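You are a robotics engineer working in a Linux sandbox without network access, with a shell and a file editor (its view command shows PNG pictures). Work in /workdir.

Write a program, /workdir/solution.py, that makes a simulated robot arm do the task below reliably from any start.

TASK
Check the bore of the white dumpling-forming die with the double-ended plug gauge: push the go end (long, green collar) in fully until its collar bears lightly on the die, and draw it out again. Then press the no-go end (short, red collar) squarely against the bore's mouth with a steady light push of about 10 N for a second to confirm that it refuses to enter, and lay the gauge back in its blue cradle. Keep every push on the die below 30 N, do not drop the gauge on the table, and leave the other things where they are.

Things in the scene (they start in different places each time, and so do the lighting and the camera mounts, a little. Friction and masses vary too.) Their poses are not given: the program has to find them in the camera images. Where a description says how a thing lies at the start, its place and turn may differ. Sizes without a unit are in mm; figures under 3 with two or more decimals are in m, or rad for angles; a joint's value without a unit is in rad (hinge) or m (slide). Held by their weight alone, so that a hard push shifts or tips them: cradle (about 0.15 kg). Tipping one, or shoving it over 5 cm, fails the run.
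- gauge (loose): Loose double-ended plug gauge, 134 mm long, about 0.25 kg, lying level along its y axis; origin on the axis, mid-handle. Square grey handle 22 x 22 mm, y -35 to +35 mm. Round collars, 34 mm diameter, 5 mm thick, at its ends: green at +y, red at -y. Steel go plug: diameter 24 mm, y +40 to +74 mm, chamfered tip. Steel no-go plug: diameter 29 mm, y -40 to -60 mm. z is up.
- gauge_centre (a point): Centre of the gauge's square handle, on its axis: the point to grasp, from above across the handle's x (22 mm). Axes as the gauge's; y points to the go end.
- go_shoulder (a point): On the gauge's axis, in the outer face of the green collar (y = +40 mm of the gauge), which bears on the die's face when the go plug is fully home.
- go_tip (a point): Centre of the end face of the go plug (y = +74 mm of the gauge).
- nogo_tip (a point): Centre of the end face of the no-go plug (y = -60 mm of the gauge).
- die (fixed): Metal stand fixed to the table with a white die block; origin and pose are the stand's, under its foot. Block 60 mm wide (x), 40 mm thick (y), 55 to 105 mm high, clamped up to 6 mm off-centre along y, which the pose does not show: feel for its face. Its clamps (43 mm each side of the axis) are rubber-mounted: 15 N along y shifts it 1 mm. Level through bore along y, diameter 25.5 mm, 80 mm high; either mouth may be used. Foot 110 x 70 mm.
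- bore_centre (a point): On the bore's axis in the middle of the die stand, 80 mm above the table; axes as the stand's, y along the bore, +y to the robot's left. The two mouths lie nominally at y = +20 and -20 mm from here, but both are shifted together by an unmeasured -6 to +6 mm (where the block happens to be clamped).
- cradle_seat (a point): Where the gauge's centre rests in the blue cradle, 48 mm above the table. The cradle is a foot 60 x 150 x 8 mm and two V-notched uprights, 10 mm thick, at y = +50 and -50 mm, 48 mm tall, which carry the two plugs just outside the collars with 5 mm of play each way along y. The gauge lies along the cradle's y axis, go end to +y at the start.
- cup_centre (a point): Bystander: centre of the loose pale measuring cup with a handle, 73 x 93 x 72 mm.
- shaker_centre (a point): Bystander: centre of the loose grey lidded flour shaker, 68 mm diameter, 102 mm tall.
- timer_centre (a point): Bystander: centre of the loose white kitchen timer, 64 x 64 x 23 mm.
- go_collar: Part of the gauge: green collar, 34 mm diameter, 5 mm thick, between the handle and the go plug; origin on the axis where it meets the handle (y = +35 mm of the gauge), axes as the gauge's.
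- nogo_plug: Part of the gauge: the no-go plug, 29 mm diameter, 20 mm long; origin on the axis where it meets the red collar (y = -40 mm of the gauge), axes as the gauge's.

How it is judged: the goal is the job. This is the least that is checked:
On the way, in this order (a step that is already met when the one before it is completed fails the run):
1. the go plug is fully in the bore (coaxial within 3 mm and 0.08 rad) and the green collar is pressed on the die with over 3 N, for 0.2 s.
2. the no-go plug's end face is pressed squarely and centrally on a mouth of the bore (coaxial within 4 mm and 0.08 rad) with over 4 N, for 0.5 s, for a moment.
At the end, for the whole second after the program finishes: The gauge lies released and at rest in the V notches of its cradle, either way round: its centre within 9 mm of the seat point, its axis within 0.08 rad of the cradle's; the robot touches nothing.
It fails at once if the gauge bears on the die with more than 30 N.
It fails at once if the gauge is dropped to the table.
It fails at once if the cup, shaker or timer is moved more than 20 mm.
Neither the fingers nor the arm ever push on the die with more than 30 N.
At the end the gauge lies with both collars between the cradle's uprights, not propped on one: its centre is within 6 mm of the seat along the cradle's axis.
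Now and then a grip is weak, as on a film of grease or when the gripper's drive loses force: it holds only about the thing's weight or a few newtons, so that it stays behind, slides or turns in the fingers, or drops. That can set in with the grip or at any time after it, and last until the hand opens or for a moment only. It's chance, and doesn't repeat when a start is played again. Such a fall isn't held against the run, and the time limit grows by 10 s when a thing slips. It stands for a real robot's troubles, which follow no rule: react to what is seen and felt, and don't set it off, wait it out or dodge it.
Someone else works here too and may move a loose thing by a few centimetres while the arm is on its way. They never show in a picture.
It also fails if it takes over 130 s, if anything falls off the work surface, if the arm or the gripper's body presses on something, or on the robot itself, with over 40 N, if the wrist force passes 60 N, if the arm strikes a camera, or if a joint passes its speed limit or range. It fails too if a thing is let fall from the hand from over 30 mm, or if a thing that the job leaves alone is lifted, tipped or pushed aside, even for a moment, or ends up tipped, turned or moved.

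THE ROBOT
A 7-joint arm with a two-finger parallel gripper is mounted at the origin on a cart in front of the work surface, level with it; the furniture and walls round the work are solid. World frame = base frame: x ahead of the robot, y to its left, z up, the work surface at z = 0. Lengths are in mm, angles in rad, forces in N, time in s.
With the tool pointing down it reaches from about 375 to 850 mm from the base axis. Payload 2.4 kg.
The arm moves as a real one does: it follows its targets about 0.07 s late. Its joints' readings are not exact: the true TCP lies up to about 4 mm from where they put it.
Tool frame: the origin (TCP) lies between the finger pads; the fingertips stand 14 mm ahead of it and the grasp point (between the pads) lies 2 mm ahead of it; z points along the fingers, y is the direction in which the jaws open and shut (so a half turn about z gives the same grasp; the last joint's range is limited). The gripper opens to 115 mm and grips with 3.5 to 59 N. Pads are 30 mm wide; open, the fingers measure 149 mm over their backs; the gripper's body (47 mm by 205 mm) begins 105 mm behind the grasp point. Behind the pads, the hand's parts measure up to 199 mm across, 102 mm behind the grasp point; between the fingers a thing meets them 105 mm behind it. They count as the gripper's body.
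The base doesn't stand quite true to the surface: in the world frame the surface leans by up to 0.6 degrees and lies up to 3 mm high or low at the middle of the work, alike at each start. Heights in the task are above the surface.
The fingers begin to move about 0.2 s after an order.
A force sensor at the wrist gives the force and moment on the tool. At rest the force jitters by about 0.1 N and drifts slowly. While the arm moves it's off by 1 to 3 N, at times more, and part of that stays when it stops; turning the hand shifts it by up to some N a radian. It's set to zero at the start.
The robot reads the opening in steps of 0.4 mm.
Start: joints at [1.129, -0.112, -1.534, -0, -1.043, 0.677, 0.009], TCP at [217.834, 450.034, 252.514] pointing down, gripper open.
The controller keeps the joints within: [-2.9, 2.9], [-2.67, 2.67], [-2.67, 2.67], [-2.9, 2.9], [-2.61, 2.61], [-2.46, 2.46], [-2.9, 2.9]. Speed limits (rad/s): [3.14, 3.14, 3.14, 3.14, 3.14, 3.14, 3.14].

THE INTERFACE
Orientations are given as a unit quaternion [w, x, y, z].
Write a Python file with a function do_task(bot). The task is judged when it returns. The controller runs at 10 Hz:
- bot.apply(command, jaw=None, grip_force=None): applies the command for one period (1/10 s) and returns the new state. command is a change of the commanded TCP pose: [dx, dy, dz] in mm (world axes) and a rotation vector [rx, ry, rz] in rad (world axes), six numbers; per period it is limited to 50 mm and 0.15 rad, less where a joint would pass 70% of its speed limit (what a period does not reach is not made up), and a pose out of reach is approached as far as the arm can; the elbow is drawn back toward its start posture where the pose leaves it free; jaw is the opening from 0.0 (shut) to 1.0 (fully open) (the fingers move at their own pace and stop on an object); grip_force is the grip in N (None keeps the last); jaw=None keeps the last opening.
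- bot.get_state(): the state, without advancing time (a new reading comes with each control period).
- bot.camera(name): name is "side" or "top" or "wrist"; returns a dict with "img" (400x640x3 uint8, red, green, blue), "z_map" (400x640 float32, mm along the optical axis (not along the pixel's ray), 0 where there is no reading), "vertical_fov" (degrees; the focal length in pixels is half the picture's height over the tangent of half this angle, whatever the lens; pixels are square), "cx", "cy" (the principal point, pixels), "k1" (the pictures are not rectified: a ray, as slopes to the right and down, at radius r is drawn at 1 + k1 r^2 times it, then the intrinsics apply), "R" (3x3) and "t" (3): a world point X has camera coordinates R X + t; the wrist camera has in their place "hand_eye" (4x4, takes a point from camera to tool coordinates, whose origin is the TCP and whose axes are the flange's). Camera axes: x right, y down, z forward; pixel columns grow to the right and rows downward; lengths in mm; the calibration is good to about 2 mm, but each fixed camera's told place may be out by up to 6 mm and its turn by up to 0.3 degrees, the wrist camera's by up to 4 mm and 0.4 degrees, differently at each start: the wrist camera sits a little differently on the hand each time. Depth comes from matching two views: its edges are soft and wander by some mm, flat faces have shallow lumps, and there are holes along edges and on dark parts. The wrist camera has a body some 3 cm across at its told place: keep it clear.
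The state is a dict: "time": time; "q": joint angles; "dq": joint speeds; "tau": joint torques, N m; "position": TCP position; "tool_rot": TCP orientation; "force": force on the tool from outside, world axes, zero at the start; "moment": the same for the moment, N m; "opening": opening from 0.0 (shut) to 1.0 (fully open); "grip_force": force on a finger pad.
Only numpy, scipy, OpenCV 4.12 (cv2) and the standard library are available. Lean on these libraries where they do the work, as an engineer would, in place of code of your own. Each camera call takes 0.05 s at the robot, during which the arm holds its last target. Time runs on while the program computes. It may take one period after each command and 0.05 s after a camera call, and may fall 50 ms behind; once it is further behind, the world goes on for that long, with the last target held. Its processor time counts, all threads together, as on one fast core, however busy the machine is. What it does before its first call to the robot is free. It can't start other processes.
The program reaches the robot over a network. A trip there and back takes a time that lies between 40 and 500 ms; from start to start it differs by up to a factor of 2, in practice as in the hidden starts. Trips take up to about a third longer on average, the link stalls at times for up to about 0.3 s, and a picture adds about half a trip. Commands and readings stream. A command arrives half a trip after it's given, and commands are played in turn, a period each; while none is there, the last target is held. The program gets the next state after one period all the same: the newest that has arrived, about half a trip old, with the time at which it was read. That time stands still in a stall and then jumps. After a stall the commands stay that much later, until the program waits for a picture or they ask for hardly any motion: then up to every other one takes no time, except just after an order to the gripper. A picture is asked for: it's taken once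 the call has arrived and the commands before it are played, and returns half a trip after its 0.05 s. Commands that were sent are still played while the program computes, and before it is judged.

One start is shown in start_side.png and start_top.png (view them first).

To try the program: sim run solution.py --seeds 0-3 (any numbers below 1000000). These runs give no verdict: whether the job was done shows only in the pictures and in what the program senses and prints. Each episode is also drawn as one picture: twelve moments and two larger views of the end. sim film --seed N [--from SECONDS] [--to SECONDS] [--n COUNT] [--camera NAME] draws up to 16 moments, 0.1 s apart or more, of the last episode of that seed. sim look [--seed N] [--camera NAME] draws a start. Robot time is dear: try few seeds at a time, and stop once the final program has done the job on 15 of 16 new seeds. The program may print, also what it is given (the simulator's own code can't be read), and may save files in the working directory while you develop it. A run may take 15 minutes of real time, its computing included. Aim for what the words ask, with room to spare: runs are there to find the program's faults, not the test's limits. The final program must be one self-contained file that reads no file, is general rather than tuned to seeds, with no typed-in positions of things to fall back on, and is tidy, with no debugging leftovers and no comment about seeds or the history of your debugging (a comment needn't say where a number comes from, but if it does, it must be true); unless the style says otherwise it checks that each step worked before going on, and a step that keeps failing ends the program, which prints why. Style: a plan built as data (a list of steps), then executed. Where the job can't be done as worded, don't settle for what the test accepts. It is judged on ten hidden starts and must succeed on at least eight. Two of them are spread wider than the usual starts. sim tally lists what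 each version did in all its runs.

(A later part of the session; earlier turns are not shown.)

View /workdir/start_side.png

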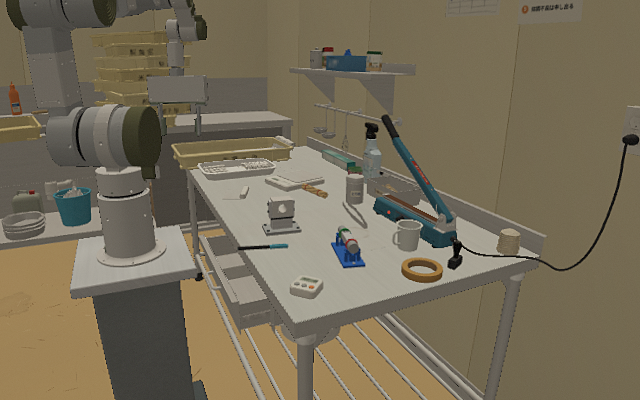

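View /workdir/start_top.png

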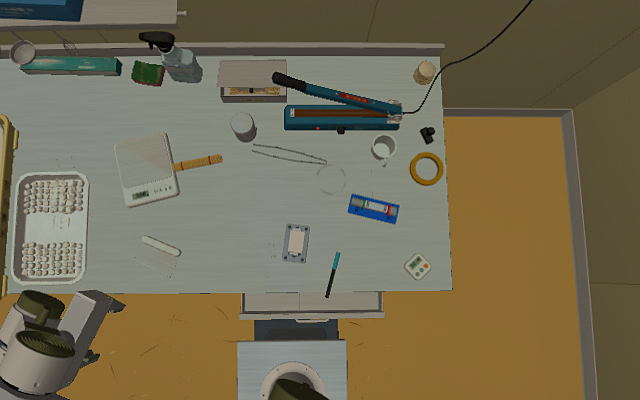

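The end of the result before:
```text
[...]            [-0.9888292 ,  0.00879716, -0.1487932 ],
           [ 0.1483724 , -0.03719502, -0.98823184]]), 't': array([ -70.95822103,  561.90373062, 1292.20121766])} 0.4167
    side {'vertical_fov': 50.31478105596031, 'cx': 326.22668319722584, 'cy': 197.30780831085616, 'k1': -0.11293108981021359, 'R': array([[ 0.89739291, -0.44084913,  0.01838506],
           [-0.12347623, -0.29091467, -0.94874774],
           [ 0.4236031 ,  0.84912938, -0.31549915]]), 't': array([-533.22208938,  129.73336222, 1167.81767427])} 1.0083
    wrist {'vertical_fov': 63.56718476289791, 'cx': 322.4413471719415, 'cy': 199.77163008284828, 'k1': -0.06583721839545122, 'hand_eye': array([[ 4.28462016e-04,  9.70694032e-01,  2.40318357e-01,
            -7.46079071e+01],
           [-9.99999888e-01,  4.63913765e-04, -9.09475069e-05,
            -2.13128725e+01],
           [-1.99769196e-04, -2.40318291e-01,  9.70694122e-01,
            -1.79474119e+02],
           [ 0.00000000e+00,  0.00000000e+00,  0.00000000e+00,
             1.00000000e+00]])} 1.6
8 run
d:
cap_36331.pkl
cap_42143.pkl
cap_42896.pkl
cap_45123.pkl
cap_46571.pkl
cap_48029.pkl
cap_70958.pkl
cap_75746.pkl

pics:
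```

```bash
cd /workdir; ls d pics; cat > v.py <<'E'
import pickle,glob,cv2,numpy as np
fs=sorted(glob.glob('d/cap_*.pkl'))
T=[];
for f in fs:
    d=pickle.load(open(f,'rb'))
    T.append(cv2.resize(d['top']['img'][40:320,140:480,::-1],None,fx=1.4,fy=1.4))
cv2.imwrite('pics/tops.png',np.vstack([np.hstack(T[:4]),np.hstack(T[4:8])]))
d=pickle.load(open('d/cap_42896.pkl','rb'))
z=d['top']['z_map'][150:300,240:440]
a=cv2.applyColorMap(np.clip((1420-z)*1.5,0,255).astype(np.uint8),cv2.COLORMAP_JET)
b=d['top']['img'][150:300,240:440,::-1]
c=d['side']['img'][170:290,230:430,::-1]
r=lambda x:cv2.resize(x,None,fx=4,fy=4,interpolation=cv2.INTER_NEAREST)
cv2.imwrite('pics/z.png',np.vstack([np.hstack([r(a),r(b)]),cv2.resize(c[15:105],None,fx=8,fy=8,interpolation=cv2.INTER_CUBIC)]))
E
python3 v.py
```

View /workdir/pics/tops.png

View /workdir/pics/z.png

```text
d:
cap_36331.pkl
cap_42143.pkl
cap_42896.pkl
cap_45123.pkl
cap_46571.pkl
cap_48029.pkl
cap_70958.pkl
cap_75746.pkl

pics:
```

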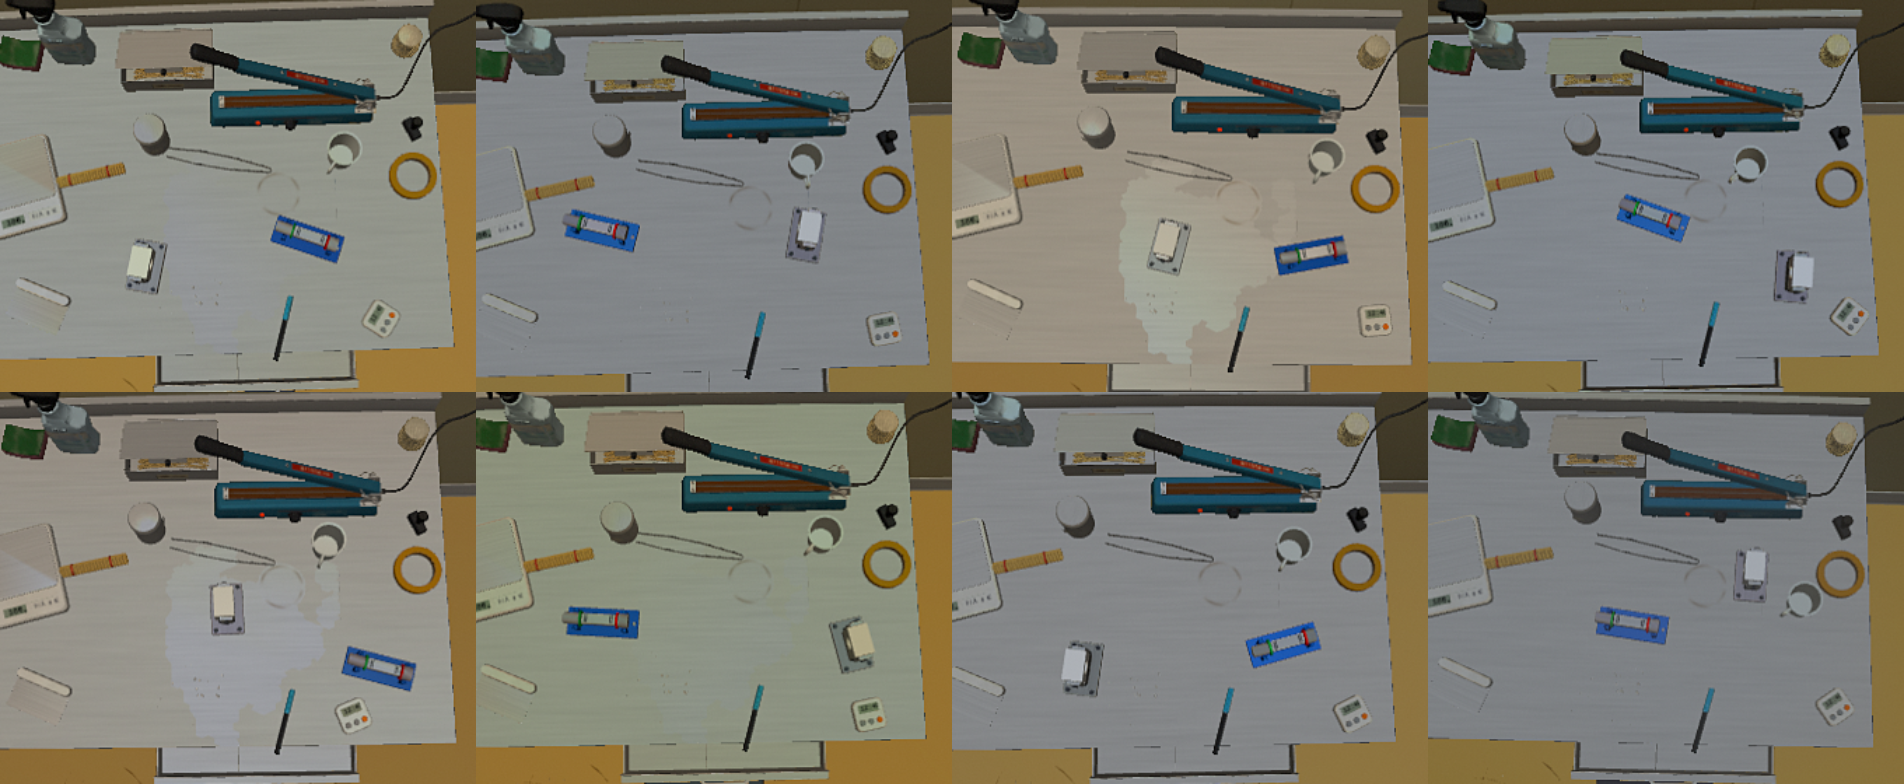

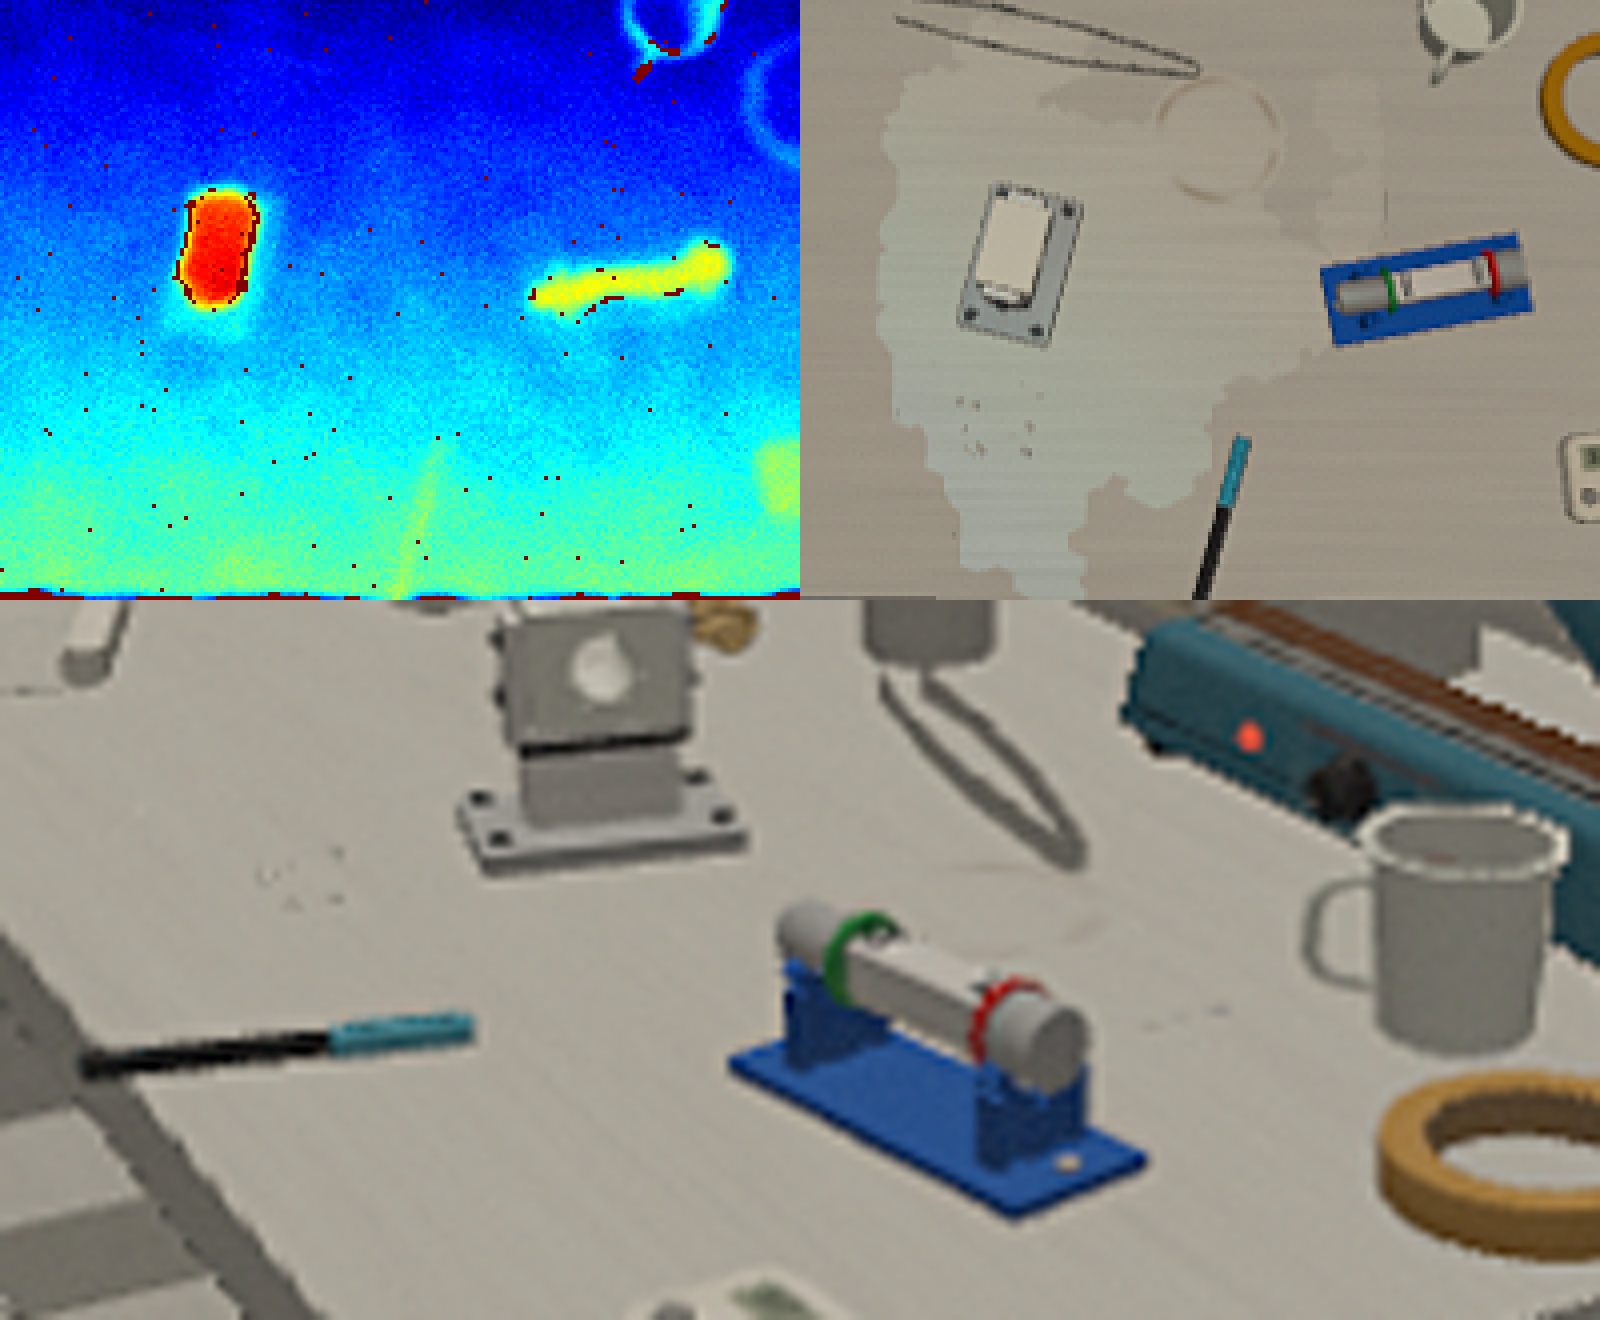

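```bash
cd /workdir; cat > base.py <<'E'
import numpy as np, cv2
from scipy import ndimage, optimize
from scipy.spatial.transform import Rotation as Rot

def rot_of(state):
    return Rot.from_quat(np.roll(state["tool_rot"], -1)).as_matrix()

class View:
    def __init__(self, shot, state=None):
        self.img, self.depth = shot["img"], shot["z_map"]
        self.f = self.img.shape[0] / 2 / np.tan(np.radians(shot["vertical_fov"]) / 2)
        self.c, self.k1 = np.array([shot["cx"], shot["cy"]]), shot["k1"]
        if "hand_eye" in shot:
            self.tool_R, self.tool_p = rot_of(state), np.array(state["position"])
            self.R = self.tool_R @ shot["hand_eye"][:3, :3]
            self.eye = self.tool_p + self.tool_R @ shot["hand_eye"][:3, 3]
        else:
            self.R = shot["R"].T
            self.eye = -self.R @ shot["t"]
    def project(self, P):
        q = (P - self.eye) @ self.R
        s = q[..., :2] / q[..., 2:]
        return self.c + self.f * s * (1 + self.k1 * (s * s).sum(-1, keepdims=True))
    def rays(self, px):
        d = (px - self.c) / self.f
        s = d
        for _ in range(5):
            s = d / (1 + self.k1 * (s * s).sum(-1, keepdims=True))
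        return np.concatenate([s, np.ones_like(s[..., :1])], -1) @ self.R.T
    def points(self, mask):
        v, u = np.nonzero(mask & (self.depth > 0))
        return self.eye + self.rays(np.c_[u, v]) * self.depth[v, u, None]
    def cloud(self):
        v,u=np.mgrid[:400,:640]
        P=self.eye+self.rays(np.dstack([u,v]))*self.depth[...,None]
        P[self.depth<=0]=np.nan
        return P
E
cat > v.py <<'E'
import pickle,glob
from base import *
T=[]
for f in sorted(glob.glob('d/cap_*.pkl')):
    d=pickle.load(open(f,'rb')); v=View(d['top']); P=v.cloud()
    m=(abs(P[...,2])<12)&(P[...,0]>350)&(P[...,0]<750)&(abs(P[...,1])<350)
    Q=P[m]; A=np.c_[Q[:,0]-550,Q[:,1],np.ones(len(Q))]; c=np.linalg.lstsq(A,Q[:,2],rcond=None)[0]; print(f,c,np.std(A@c-Q[:,2]), v.eye, View(d['side']).eye)
    h=P[...,2]-(c[0]*(P[...,0]-550)+c[1]*P[...,1]+c[2])
    lab,n=ndimage.label((h>85)&(np.hypot(P[...,0],P[...,1])<900)&(P[...,0]>300))
    for i in range(1,n+1):
        Q=P[lab==i]
        if len(Q)>40: print('   ',len(Q),np.round(Q.mean(0)),np.round(np.median(h[lab==i]),1),np.round(cv2.minAreaRect(Q[:,:2].astype('f4'))[1]))
    hsv=cv2.cvtColor(v.img,cv2.COLOR_RGB2HSV)
    lab,n=ndimage.label(ndimage.binary_closing((hsv[...,0]>103)&(hsv[...,0]<125)&(hsv[...,1]>130),iterations=2))
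    for i in range(1,n+1):
        if (lab==i).sum()>30: print('  blue',(lab==i).sum(),np.nanmean(P[lab==i],0).round(),np.median(hsv[lab==i],0))
    T.append(cv2.resize(cv2.applyColorMap(np.clip(np.nan_to_num(h)*2+20,0,255).astype('u1'),cv2.COLORMAP_JET)[40:320,140:480],None,fx=1.4,fy=1.4))
cv2.imwrite('pics/tops.png',np.vstack([np.hstack(T[:4]),np.hstack(T[4:8])]))
E
python3 v.py
```

View /workdir/pics/tops.png

```text
d/cap_36331.pkl [-2.45270865e-03 -6.04671016e-03  3.21747425e+00] 3.585900861625027 [ 348.63271771  -45.25624532 1396.62213256] [   21.25470677 -1169.52546226   525.78462333]
    1431 [ 830. -118.  190.] 177.0 [477.  81.]
    296 [754. 145. 100.] 99.6 [61. 54.]
    357 [482. 166. 105.] 104.8 [42. 77.]
    678 [313. 419. 606.] 630.4 [321.  30.]
    331 [309. 405. 426.] 435.0 [77. 18.]
  blue 528 [ 526. -175.   20.] [108. 216. 142.]
d/cap_42143.pkl [-0.00582716 -0.00530077 -4.32390893] 3.9492695968604656 [ 364.05744496  -38.80803336 1364.13410871] [    6.17597277 -1163.1402343    531.85278816]
    1340 [ 815. -131.  199.] 208.9 [369.  92.]
    230 [883. 102. 100.] 105.2 [125.  32.]
    326 [770. 168.  92.] 98.7 [68. 51.]
    291 [ 560. -226.   98.] 103.3 [35. 72.]
    231 [307. 415. 414.] 426.7 [56. 14.]
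    547 [308. 411. 615.] 632.8 [139.  23.]
  blue 573 [578. 193.   8.] [107. 217. 158.]
d/cap_42896.pkl [-0.00405444 -0.00827651  3.96485416] 3.370501676509491 [ 362.44269308  -27.24837729 1372.00331293] [   -1.51218887 -1169.61859037   507.62664086]
    1317 [ 820. -148.  199.] 188.3 [366.  90.]
    133 [890.  90. 106.] 103.3 [114.  20.]
    343 [779. 179.  98.] 97.8 [60. 59.]
    320 [537.  24. 105.] 102.4 [38. 73.]
    782 [312. 411. 615.] 630.1 [ 29. 310.]
    357 [309. 409. 421.] 428.9 [96. 18.]
  blue 535 [ 514. -268.   19.] [107. 232. 133.]
d/cap_45123.pkl [-1.31060949e-03 -8.19916056e-03 -3.17049206e+00] 3.9264419608519057 [ 337.6279144   -38.97608658 1395.68952453] [   28.07721806 -1173.92562861   515.56994084]
    1331 [ 819. -142.  192.] 193.9 [361.  90.]
    186 [886.  88. 102.] 105.9 [130.  26.]
    358 [762. 139.  93.] 98.9 [65. 61.]
    342 [ 459. -302.  100.] 102.3 [42. 73.]
    525 [311. 410. 621.] 635.0 [27. 99.]
    232 [306. 418. 402.] 428.4 [196.  13.]
  blue 547 [583.  -8.  11.] [107. 206. 168.]
d/cap_46571.pkl [-0.0061761  -0.01059434 -0.09132452] 3.808586486565254 [ 363.85335143  -45.72572792 1391.45460944] [   -1.81136225 -1172.00948631   522.6355332 ]
    1524 [ 827. -132.  180.] 169.5 [482.  78.]
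    374 [758. 160.  95.] 99.0 [64. 62.]
    275 [580.  -2.  99.] 100.1 [71. 37.]
    442 [311. 423. 608.] 633.6 [371.  24.]
    220 [307. 405. 416.] 425.8 [54. 15.]
    93 [308. 402. 575.] 595.2 [164.  17.]
  blue 540 [ 445. -322.   18.] [108. 194. 141.]
d/cap_48029.pkl [-3.62194162e-03 -3.22807387e-03 -5.76491441e+00] 3.958728186612603 [ 362.19322774  -37.97651624 1367.61153399] [   16.20404267 -1164.43130355   530.68395404]
    1479 [ 825. -101.  184.] 183.9 [479.  89.]
    361 [737. 154.  90.] 97.5 [64. 59.]
    348 [ 484. -322.   96.] 102.3 [72. 47.]
    186 [305. 420. 406.] 421.5 [137.  11.]
    505 [309. 419. 610.] 620.9 [97. 21.]
  blue 589 [536. 192.   5.] [106. 223. 135.]
d/cap_70958.pkl [-0.00360621 -0.00893072  1.38281374] 3.659457964119683 [ 362.89022828  -27.78608214 1363.1190243 ] [-1.62480334e-01 -1.18895745e+03  5.01333043e+02]
    1310 [ 816. -143.  200.] 193.5 [364.  94.]
    204 [885. 101. 105.] 106.3 [124.  25.]
    352 [757. 178.  97.] 98.5 [64. 53.]
    387 [453. 170. 102.] 103.2 [44. 76.]
    213 [305. 420. 395.] 418.3 [183.  12.]
    435 [307. 415. 605.] 618.2 [226.  21.]
  blue 585 [ 492. -246.   18.] [108. 218. 177.]
d/cap_75746.pkl [ 0.00100037 -0.01188877 -0.82794187] 3.869320592415789 [ 345.50138959  -56.9272999  1393.01029437] [    1.26973662 -1175.23160108   533.05727068]
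    1258 [ 818. -145.  199.] 196.6 [365.  59.]
    166 [887.  96. 103.] 104.7 [127.  28.]
    324 [789. 147.  96.] 100.1 [65. 53.]
    315 [ 649. -219.  100.] 98.4 [40. 79.]
    396 [309. 415. 611.] 628.0 [198.  22.]
    178 [306. 413. 412.] 425.6 [53. 12.]
  blue 346 [899. 494. 478.] [103. 167.  48.]
  blue 550 [532.  27.  13.] [110. 174. 153.]
```

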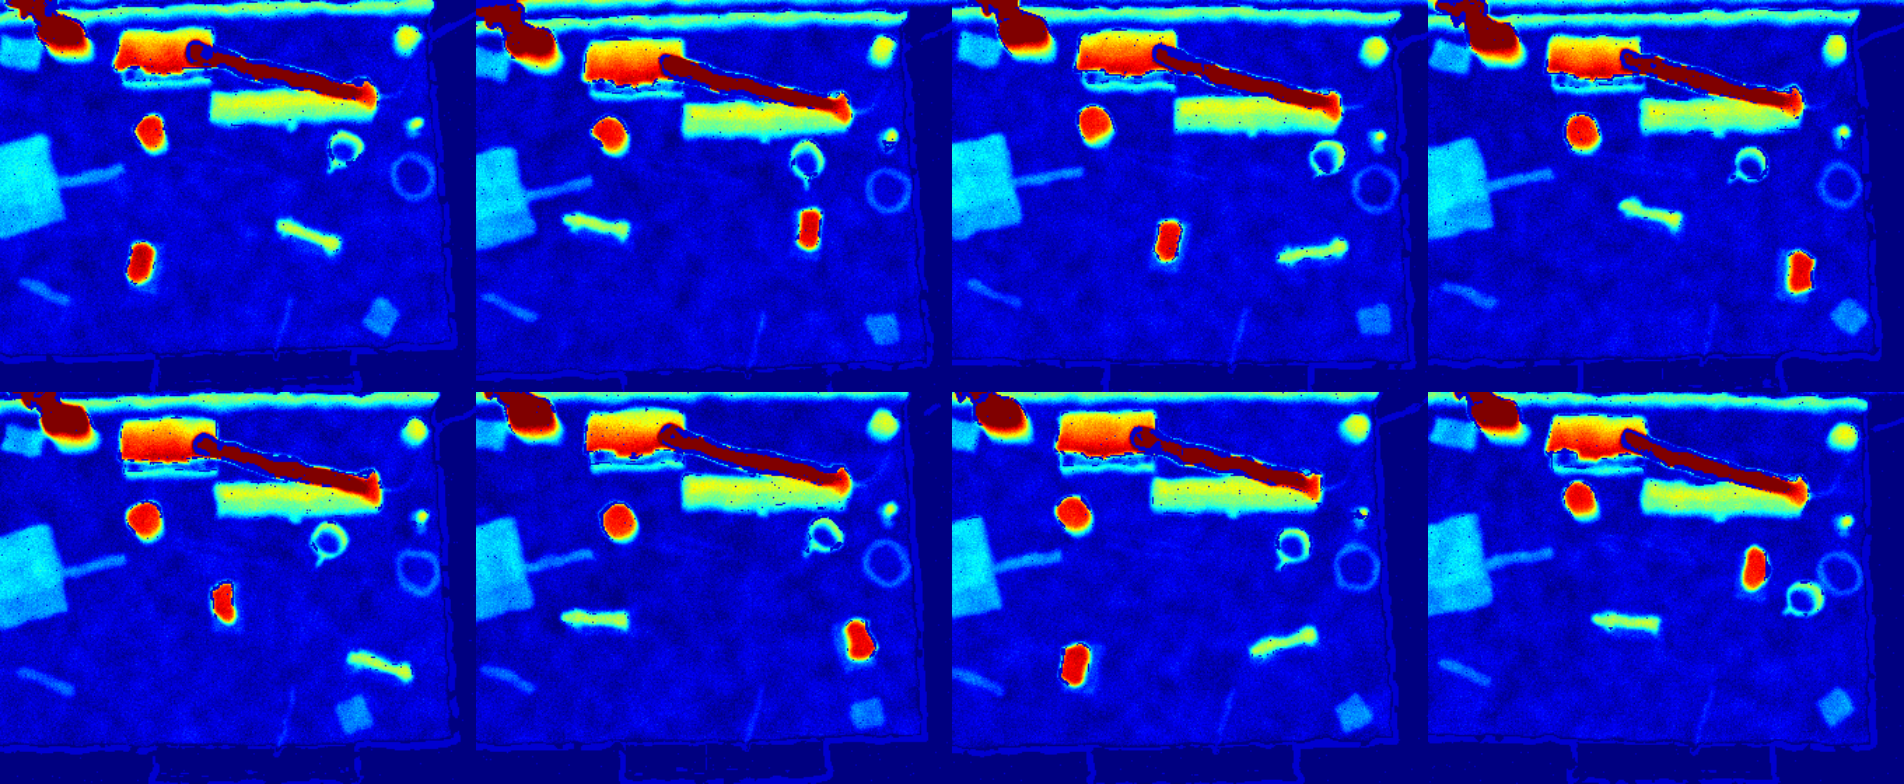

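```bash
cd /workdir; cat > ex_body.py <<'E'
import pickle
def down(yaw):
    c,s=np.cos(yaw),np.sin(yaw)
    return np.array([[c,s,0],[s,-c,0],[0,0,-1.]])
class Arm:
    def __init__(s,bot):
        s.bot=bot; s.s=bot.get_state(); s.p=np.array(s.s['position']); s.R=rot_of(s.s); s.log=[]
    def step(s,p=None,R=None,**k):
        p=s.p if p is None else p; R=s.R if R is None else R
        s.s=s.bot.apply(np.r_[p-s.p,Rot.from_matrix(R@s.R.T).as_rotvec()],**k); s.p,s.R=p,R
        s.log.append((p,R,s.s))
    def move(s,p,R=None,v=300,w=1.0):
        R=s.R if R is None else R
        p0,R0=s.p,s.R; rv=Rot.from_matrix(R@R0.T).as_rotvec()
        n=int(np.ceil(max(np.linalg.norm(p-p0)/v,np.linalg.norm(rv)/w)*15))+2
        for i in range(1,n+1):
            u=i/n;u=u*u*(3-2*u)
            s.step(p0+u*(p-p0),Rot.from_rotvec(rv*u).as_matrix()@R0)
    def wait(s,n,**k):
        for i in range(n): s.step(**k)
def do_task(bot):
    a=Arm(bot); top=bot.camera('top'); v=View(top); P=v.cloud(); h=P[...,2]
    lab,n=ndimage.label((h>85)&(np.hypot(P[...,0],P[...,1])<730)&(P[...,0]>350)&(h<130))
    Q=P[lab==1+np.argmax(np.bincount(lab.ravel())[1:])]
    def pca(Q):
        e=np.linalg.eigh(np.cov(Q[:,:2].T))[1]; return e*np.sign(e[1])
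    die=Q.mean(0); dy=np.r_[pca(Q)[:,0],0]
    hsv=cv2.cvtColor(v.img,cv2.COLOR_RGB2HSV)
    m=(hsv[...,0]>103)&(hsv[...,0]<125)&(hsv[...,1]>130)&(hsv[...,2]>90)&(h<60)&(h>-20)&(P[...,0]<750)
    vv,uu=np.nonzero(m); r=v.rays(np.c_[uu,vv]); Q=v.eye+r*((8-v.eye[2])/r[:,2:])
    cr=np.r_[cv2.minAreaRect(Q[:,:2].astype('f4'))[0],48]; cy=np.r_[pca(Q)[:,1],0]
    print(die,dy,cr,cy)
    shots=[]
    def shot(n):
        a.wait(4); c=bot.camera('wrist'); a.step(); shots.append((n,c,a.s)); print(n,a.s['time'],(a.s['position']-a.p).round(2),Rot.from_matrix(rot_of(a.s)@a.R.T).as_rotvec().round(4),a.s['q'].round(2),a.s['force'].round(2)); return View(c,a.s)
    Z=np.array([0,0,1.])
    Rd=down(np.arctan2(-dy[1],-dy[0])); Rc=down(np.arctan2(-cy[1],-cy[0]))
    die[2]=80
    a.move(die+Z*120,Rd); shot('die_hi')
    a.move(die+Z*55-dy*60); shot('die_lo')
    a.move(die+Z*55+dy*60); shot('die_lo2')
    a.move(die+Z*100+dy*60)
    a.move(cr+Z*120,Rc); shot('cr_hi')
    a.step(jaw=.55)
    a.move(cr+Z*50,Rc); w=shot('cr_lo')
    hsv=cv2.cvtColor(w.img,cv2.COLOR_RGB2HSV)
    g=w.points((abs(hsv[...,0].astype(int)-65)<20)&(hsv[...,1]>130)); r=w.points(((hsv[...,0]<6)|(hsv[...,0]>172))&(hsv[...,1]>150))
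    g=np.median(g[np.linalg.norm(g-cr,axis=1)<70],0); r=np.median(r[np.linalg.norm(r-cr,axis=1)<70],0); print(g,r)
    c=(g+r)/2; c[2]=50; c-=a.s['position']-a.p
    a.move(c,v=100); shot('pre')
    a.wait(12,jaw=0,grip_force=50); shot('grasp'); print(a.s)
    a.move(c+Z*100,v=100); shot('held')
    a.move(die+Z*75,Rd); shot('over')
    a.move(die+Z*75-dy*112); a.move(die-dy*112,v=100); shot('go')
    a.move(die+Z*75-dy*112); a.move(die+Z*75+dy*100); a.move(die+dy*100,v=100); shot('nogo')
    f0=a.s['force']
    for i in range(170):
        a.step(a.p-dy*.2)
        if (a.s['force']-f0)@dy>3: break
    a.wait(12)
    for i in range(3):
        if (a.s['force']-f0)@dy<14: a.step(a.p-dy*.5); a.wait(9)
    shot('press')
    a.move(die+dy*100,v=50); a.move(die+Z*75+dy*112)
    a.move(a.p,Rot.from_rotvec([0,0,-np.pi/2]).as_matrix()@a.R);a.move(a.p,Rot.from_rotvec([0,0,-np.pi/2]).as_matrix()@a.R)
    a.move(die+dy*112,v=100); shot('go_turned')
    pickle.dump((top,shots,a.log),open('d/ex_%d.pkl'%abs(top['t'][0]*1000),'wb'))
E
cat base.py ex_body.py > ex.py; sim run ex.py --seeds 0; cat > v.py <<'E'
import pickle,glob,sys
from base import *
top,shots,log=pickle.load(open(sys.argv[1],'rb'))
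T=[cv2.putText(c['img'][...,::-1].copy(),n,(5,20),0,.7,(0,0,255),2) for n,c,s in shots if n!='press']
cv2.imwrite('pics/w.png',np.vstack([np.hstack(T[i:i+3]) for i in range(0,12,3)]))
E
python3 v.py d/ex_42896.pkl
```

View /workdir/pics/w.png

```text
seed 0: ran (56.65 s)
  peaks (forces smoothed over 0.04 s; joint_speed as a share of its limit): {'wrist_N': 9.2, 'joint_speed': 0.29}
  printed:
    [536.87406106  23.93066244 103.96833725] [0.1476379  0.98904148 0.        ] [ 519.44537354 -274.24185181   48.        ] [-0.14937071  0.98878127  0.        ]
    die_hi 4.2833 [0.85 1.49 3.19] [ 0.008  -0.0016  0.0002] [ 0.05  0.   -1.53  0.01 -0.97  0.64 -1.37] [-1.56  0.18 -0.29]
    die_lo 6.0 [0.71 1.05 2.71] [ 0.0082 -0.001  -0.0008] [-0.06  0.01 -1.64  0.01 -0.94  0.55 -1.49] [-1.07  0.2   0.25]
    die_lo2 7.8167 [0.64 2.07 2.87] [ 0.0086 -0.001   0.0006] [ 0.16  0.08 -1.58  0.01 -0.92  0.57 -1.27] [-1.31  0.65 -0.12]
    cr_hi 11.3417 [0.58 1.35 3.01] [ 0.0082  0.0014 -0.0004] [-0.48  0.16 -1.43  0.01 -0.9   0.65 -2.2 ] [-3.22 -0.04 -0.24]
    cr_lo 13.0667 [0.34 1.41 2.01] [ 0.0087  0.0024 -0.0005] [-0.48  0.21 -1.52  0.01 -0.86  0.57 -2.2 ] [-2.73 -0.02 -0.06]
    [ 513.63164164 -242.64617429   66.30803192] [ 527.89279843 -315.24268791   65.25103283]
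    pre 15.0917 [0.73 1.41 2.9 ] [0.008  0.0014 0.    ] [-0.49  0.26 -1.55  0.01 -0.82  0.51 -2.21] [-3.31 -0.13  0.22]
    grasp 17.3167 [0.7  1.39 2.86] [0.0077 0.001  0.    ] [-0.49  0.26 -1.55  0.01 -0.82  0.51 -2.21] [-2.07 -0.94 -0.48]
    {'time': 17.3167, 'q': array([-0.48894275,  0.2631363 , -1.55453514,  0.00654974, -0.81751328,
            0.51096021, -2.21127989]), 'dq': array([-0.00060847,  0.0001191 , -0.00076715, -0.00087675, -0.00151177,
           -0.00100004,  0.00203379]), 'tau': array([ -8.20801322, -36.64620018,  41.35487896,   0.23016374,
            -0.25078035,  -0.25794394,   0.30178816]), 'position': array([ 521.12598908, -278.95516928,   50.84996042]), 'tool_rot': array([-0.00260209,  0.75808171, -0.65214787, -0.00291644]), 'force': array([-2.07368018, -0.94304852, -0.47545874]), 'moment': array([-0.15461413, -0.08625438, -0.01091585]), 'grip_force': 49.4358766078949, 'opening': 0.19086021505376344}
    held 20.0417 [0.7  1.58 2.98] [ 0.0083  0.0015 -0.0001] [-0.49  0.18 -1.45  0.01 -0.89  0.63 -2.21] [-3.05 -0.16 -2.56]
    over 22.8667 [0.84 1.49 2.99] [ 0.0088 -0.0015 -0.0008] [ 0.05  0.02 -1.59  0.01 -0.95  0.58 -1.37] [-0.96  0.46 -2.92]
    go 26.0917 [0.86 1.38 3.03] [ 0.0078 -0.0013  0.0001] [-0.16  0.06 -1.71  0.01 -0.9   0.48 -1.59] [-1.64 -0.02 -2.65]
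    nogo 30.4083 [0.86 1.4  3.  ] [ 0.0082 -0.0013 -0.0003] [ 0.22  0.16 -1.61  0.01 -0.86  0.51 -1.2 ] [-1.44  0.09 -2.98]
    press 45.925 [1.31 3.85 3.25] [ 0.0116 -0.0029 -0.0002] [ 0.19  0.14 -1.63  0.01 -0.87  0.5  -1.24] [-1.49  8.91 -3.01]
    go_turned 55.0417 [0.76 1.79 3.  ] [-0.0082  0.001   0.0005] [ 0.26  0.17 -1.59 -0.01 -0.86  0.52  1.98] [-0.65 -9.96 -3.05]
seed 0 drawn, picture: /workdir/pics/film_9_0.png
1 run
```

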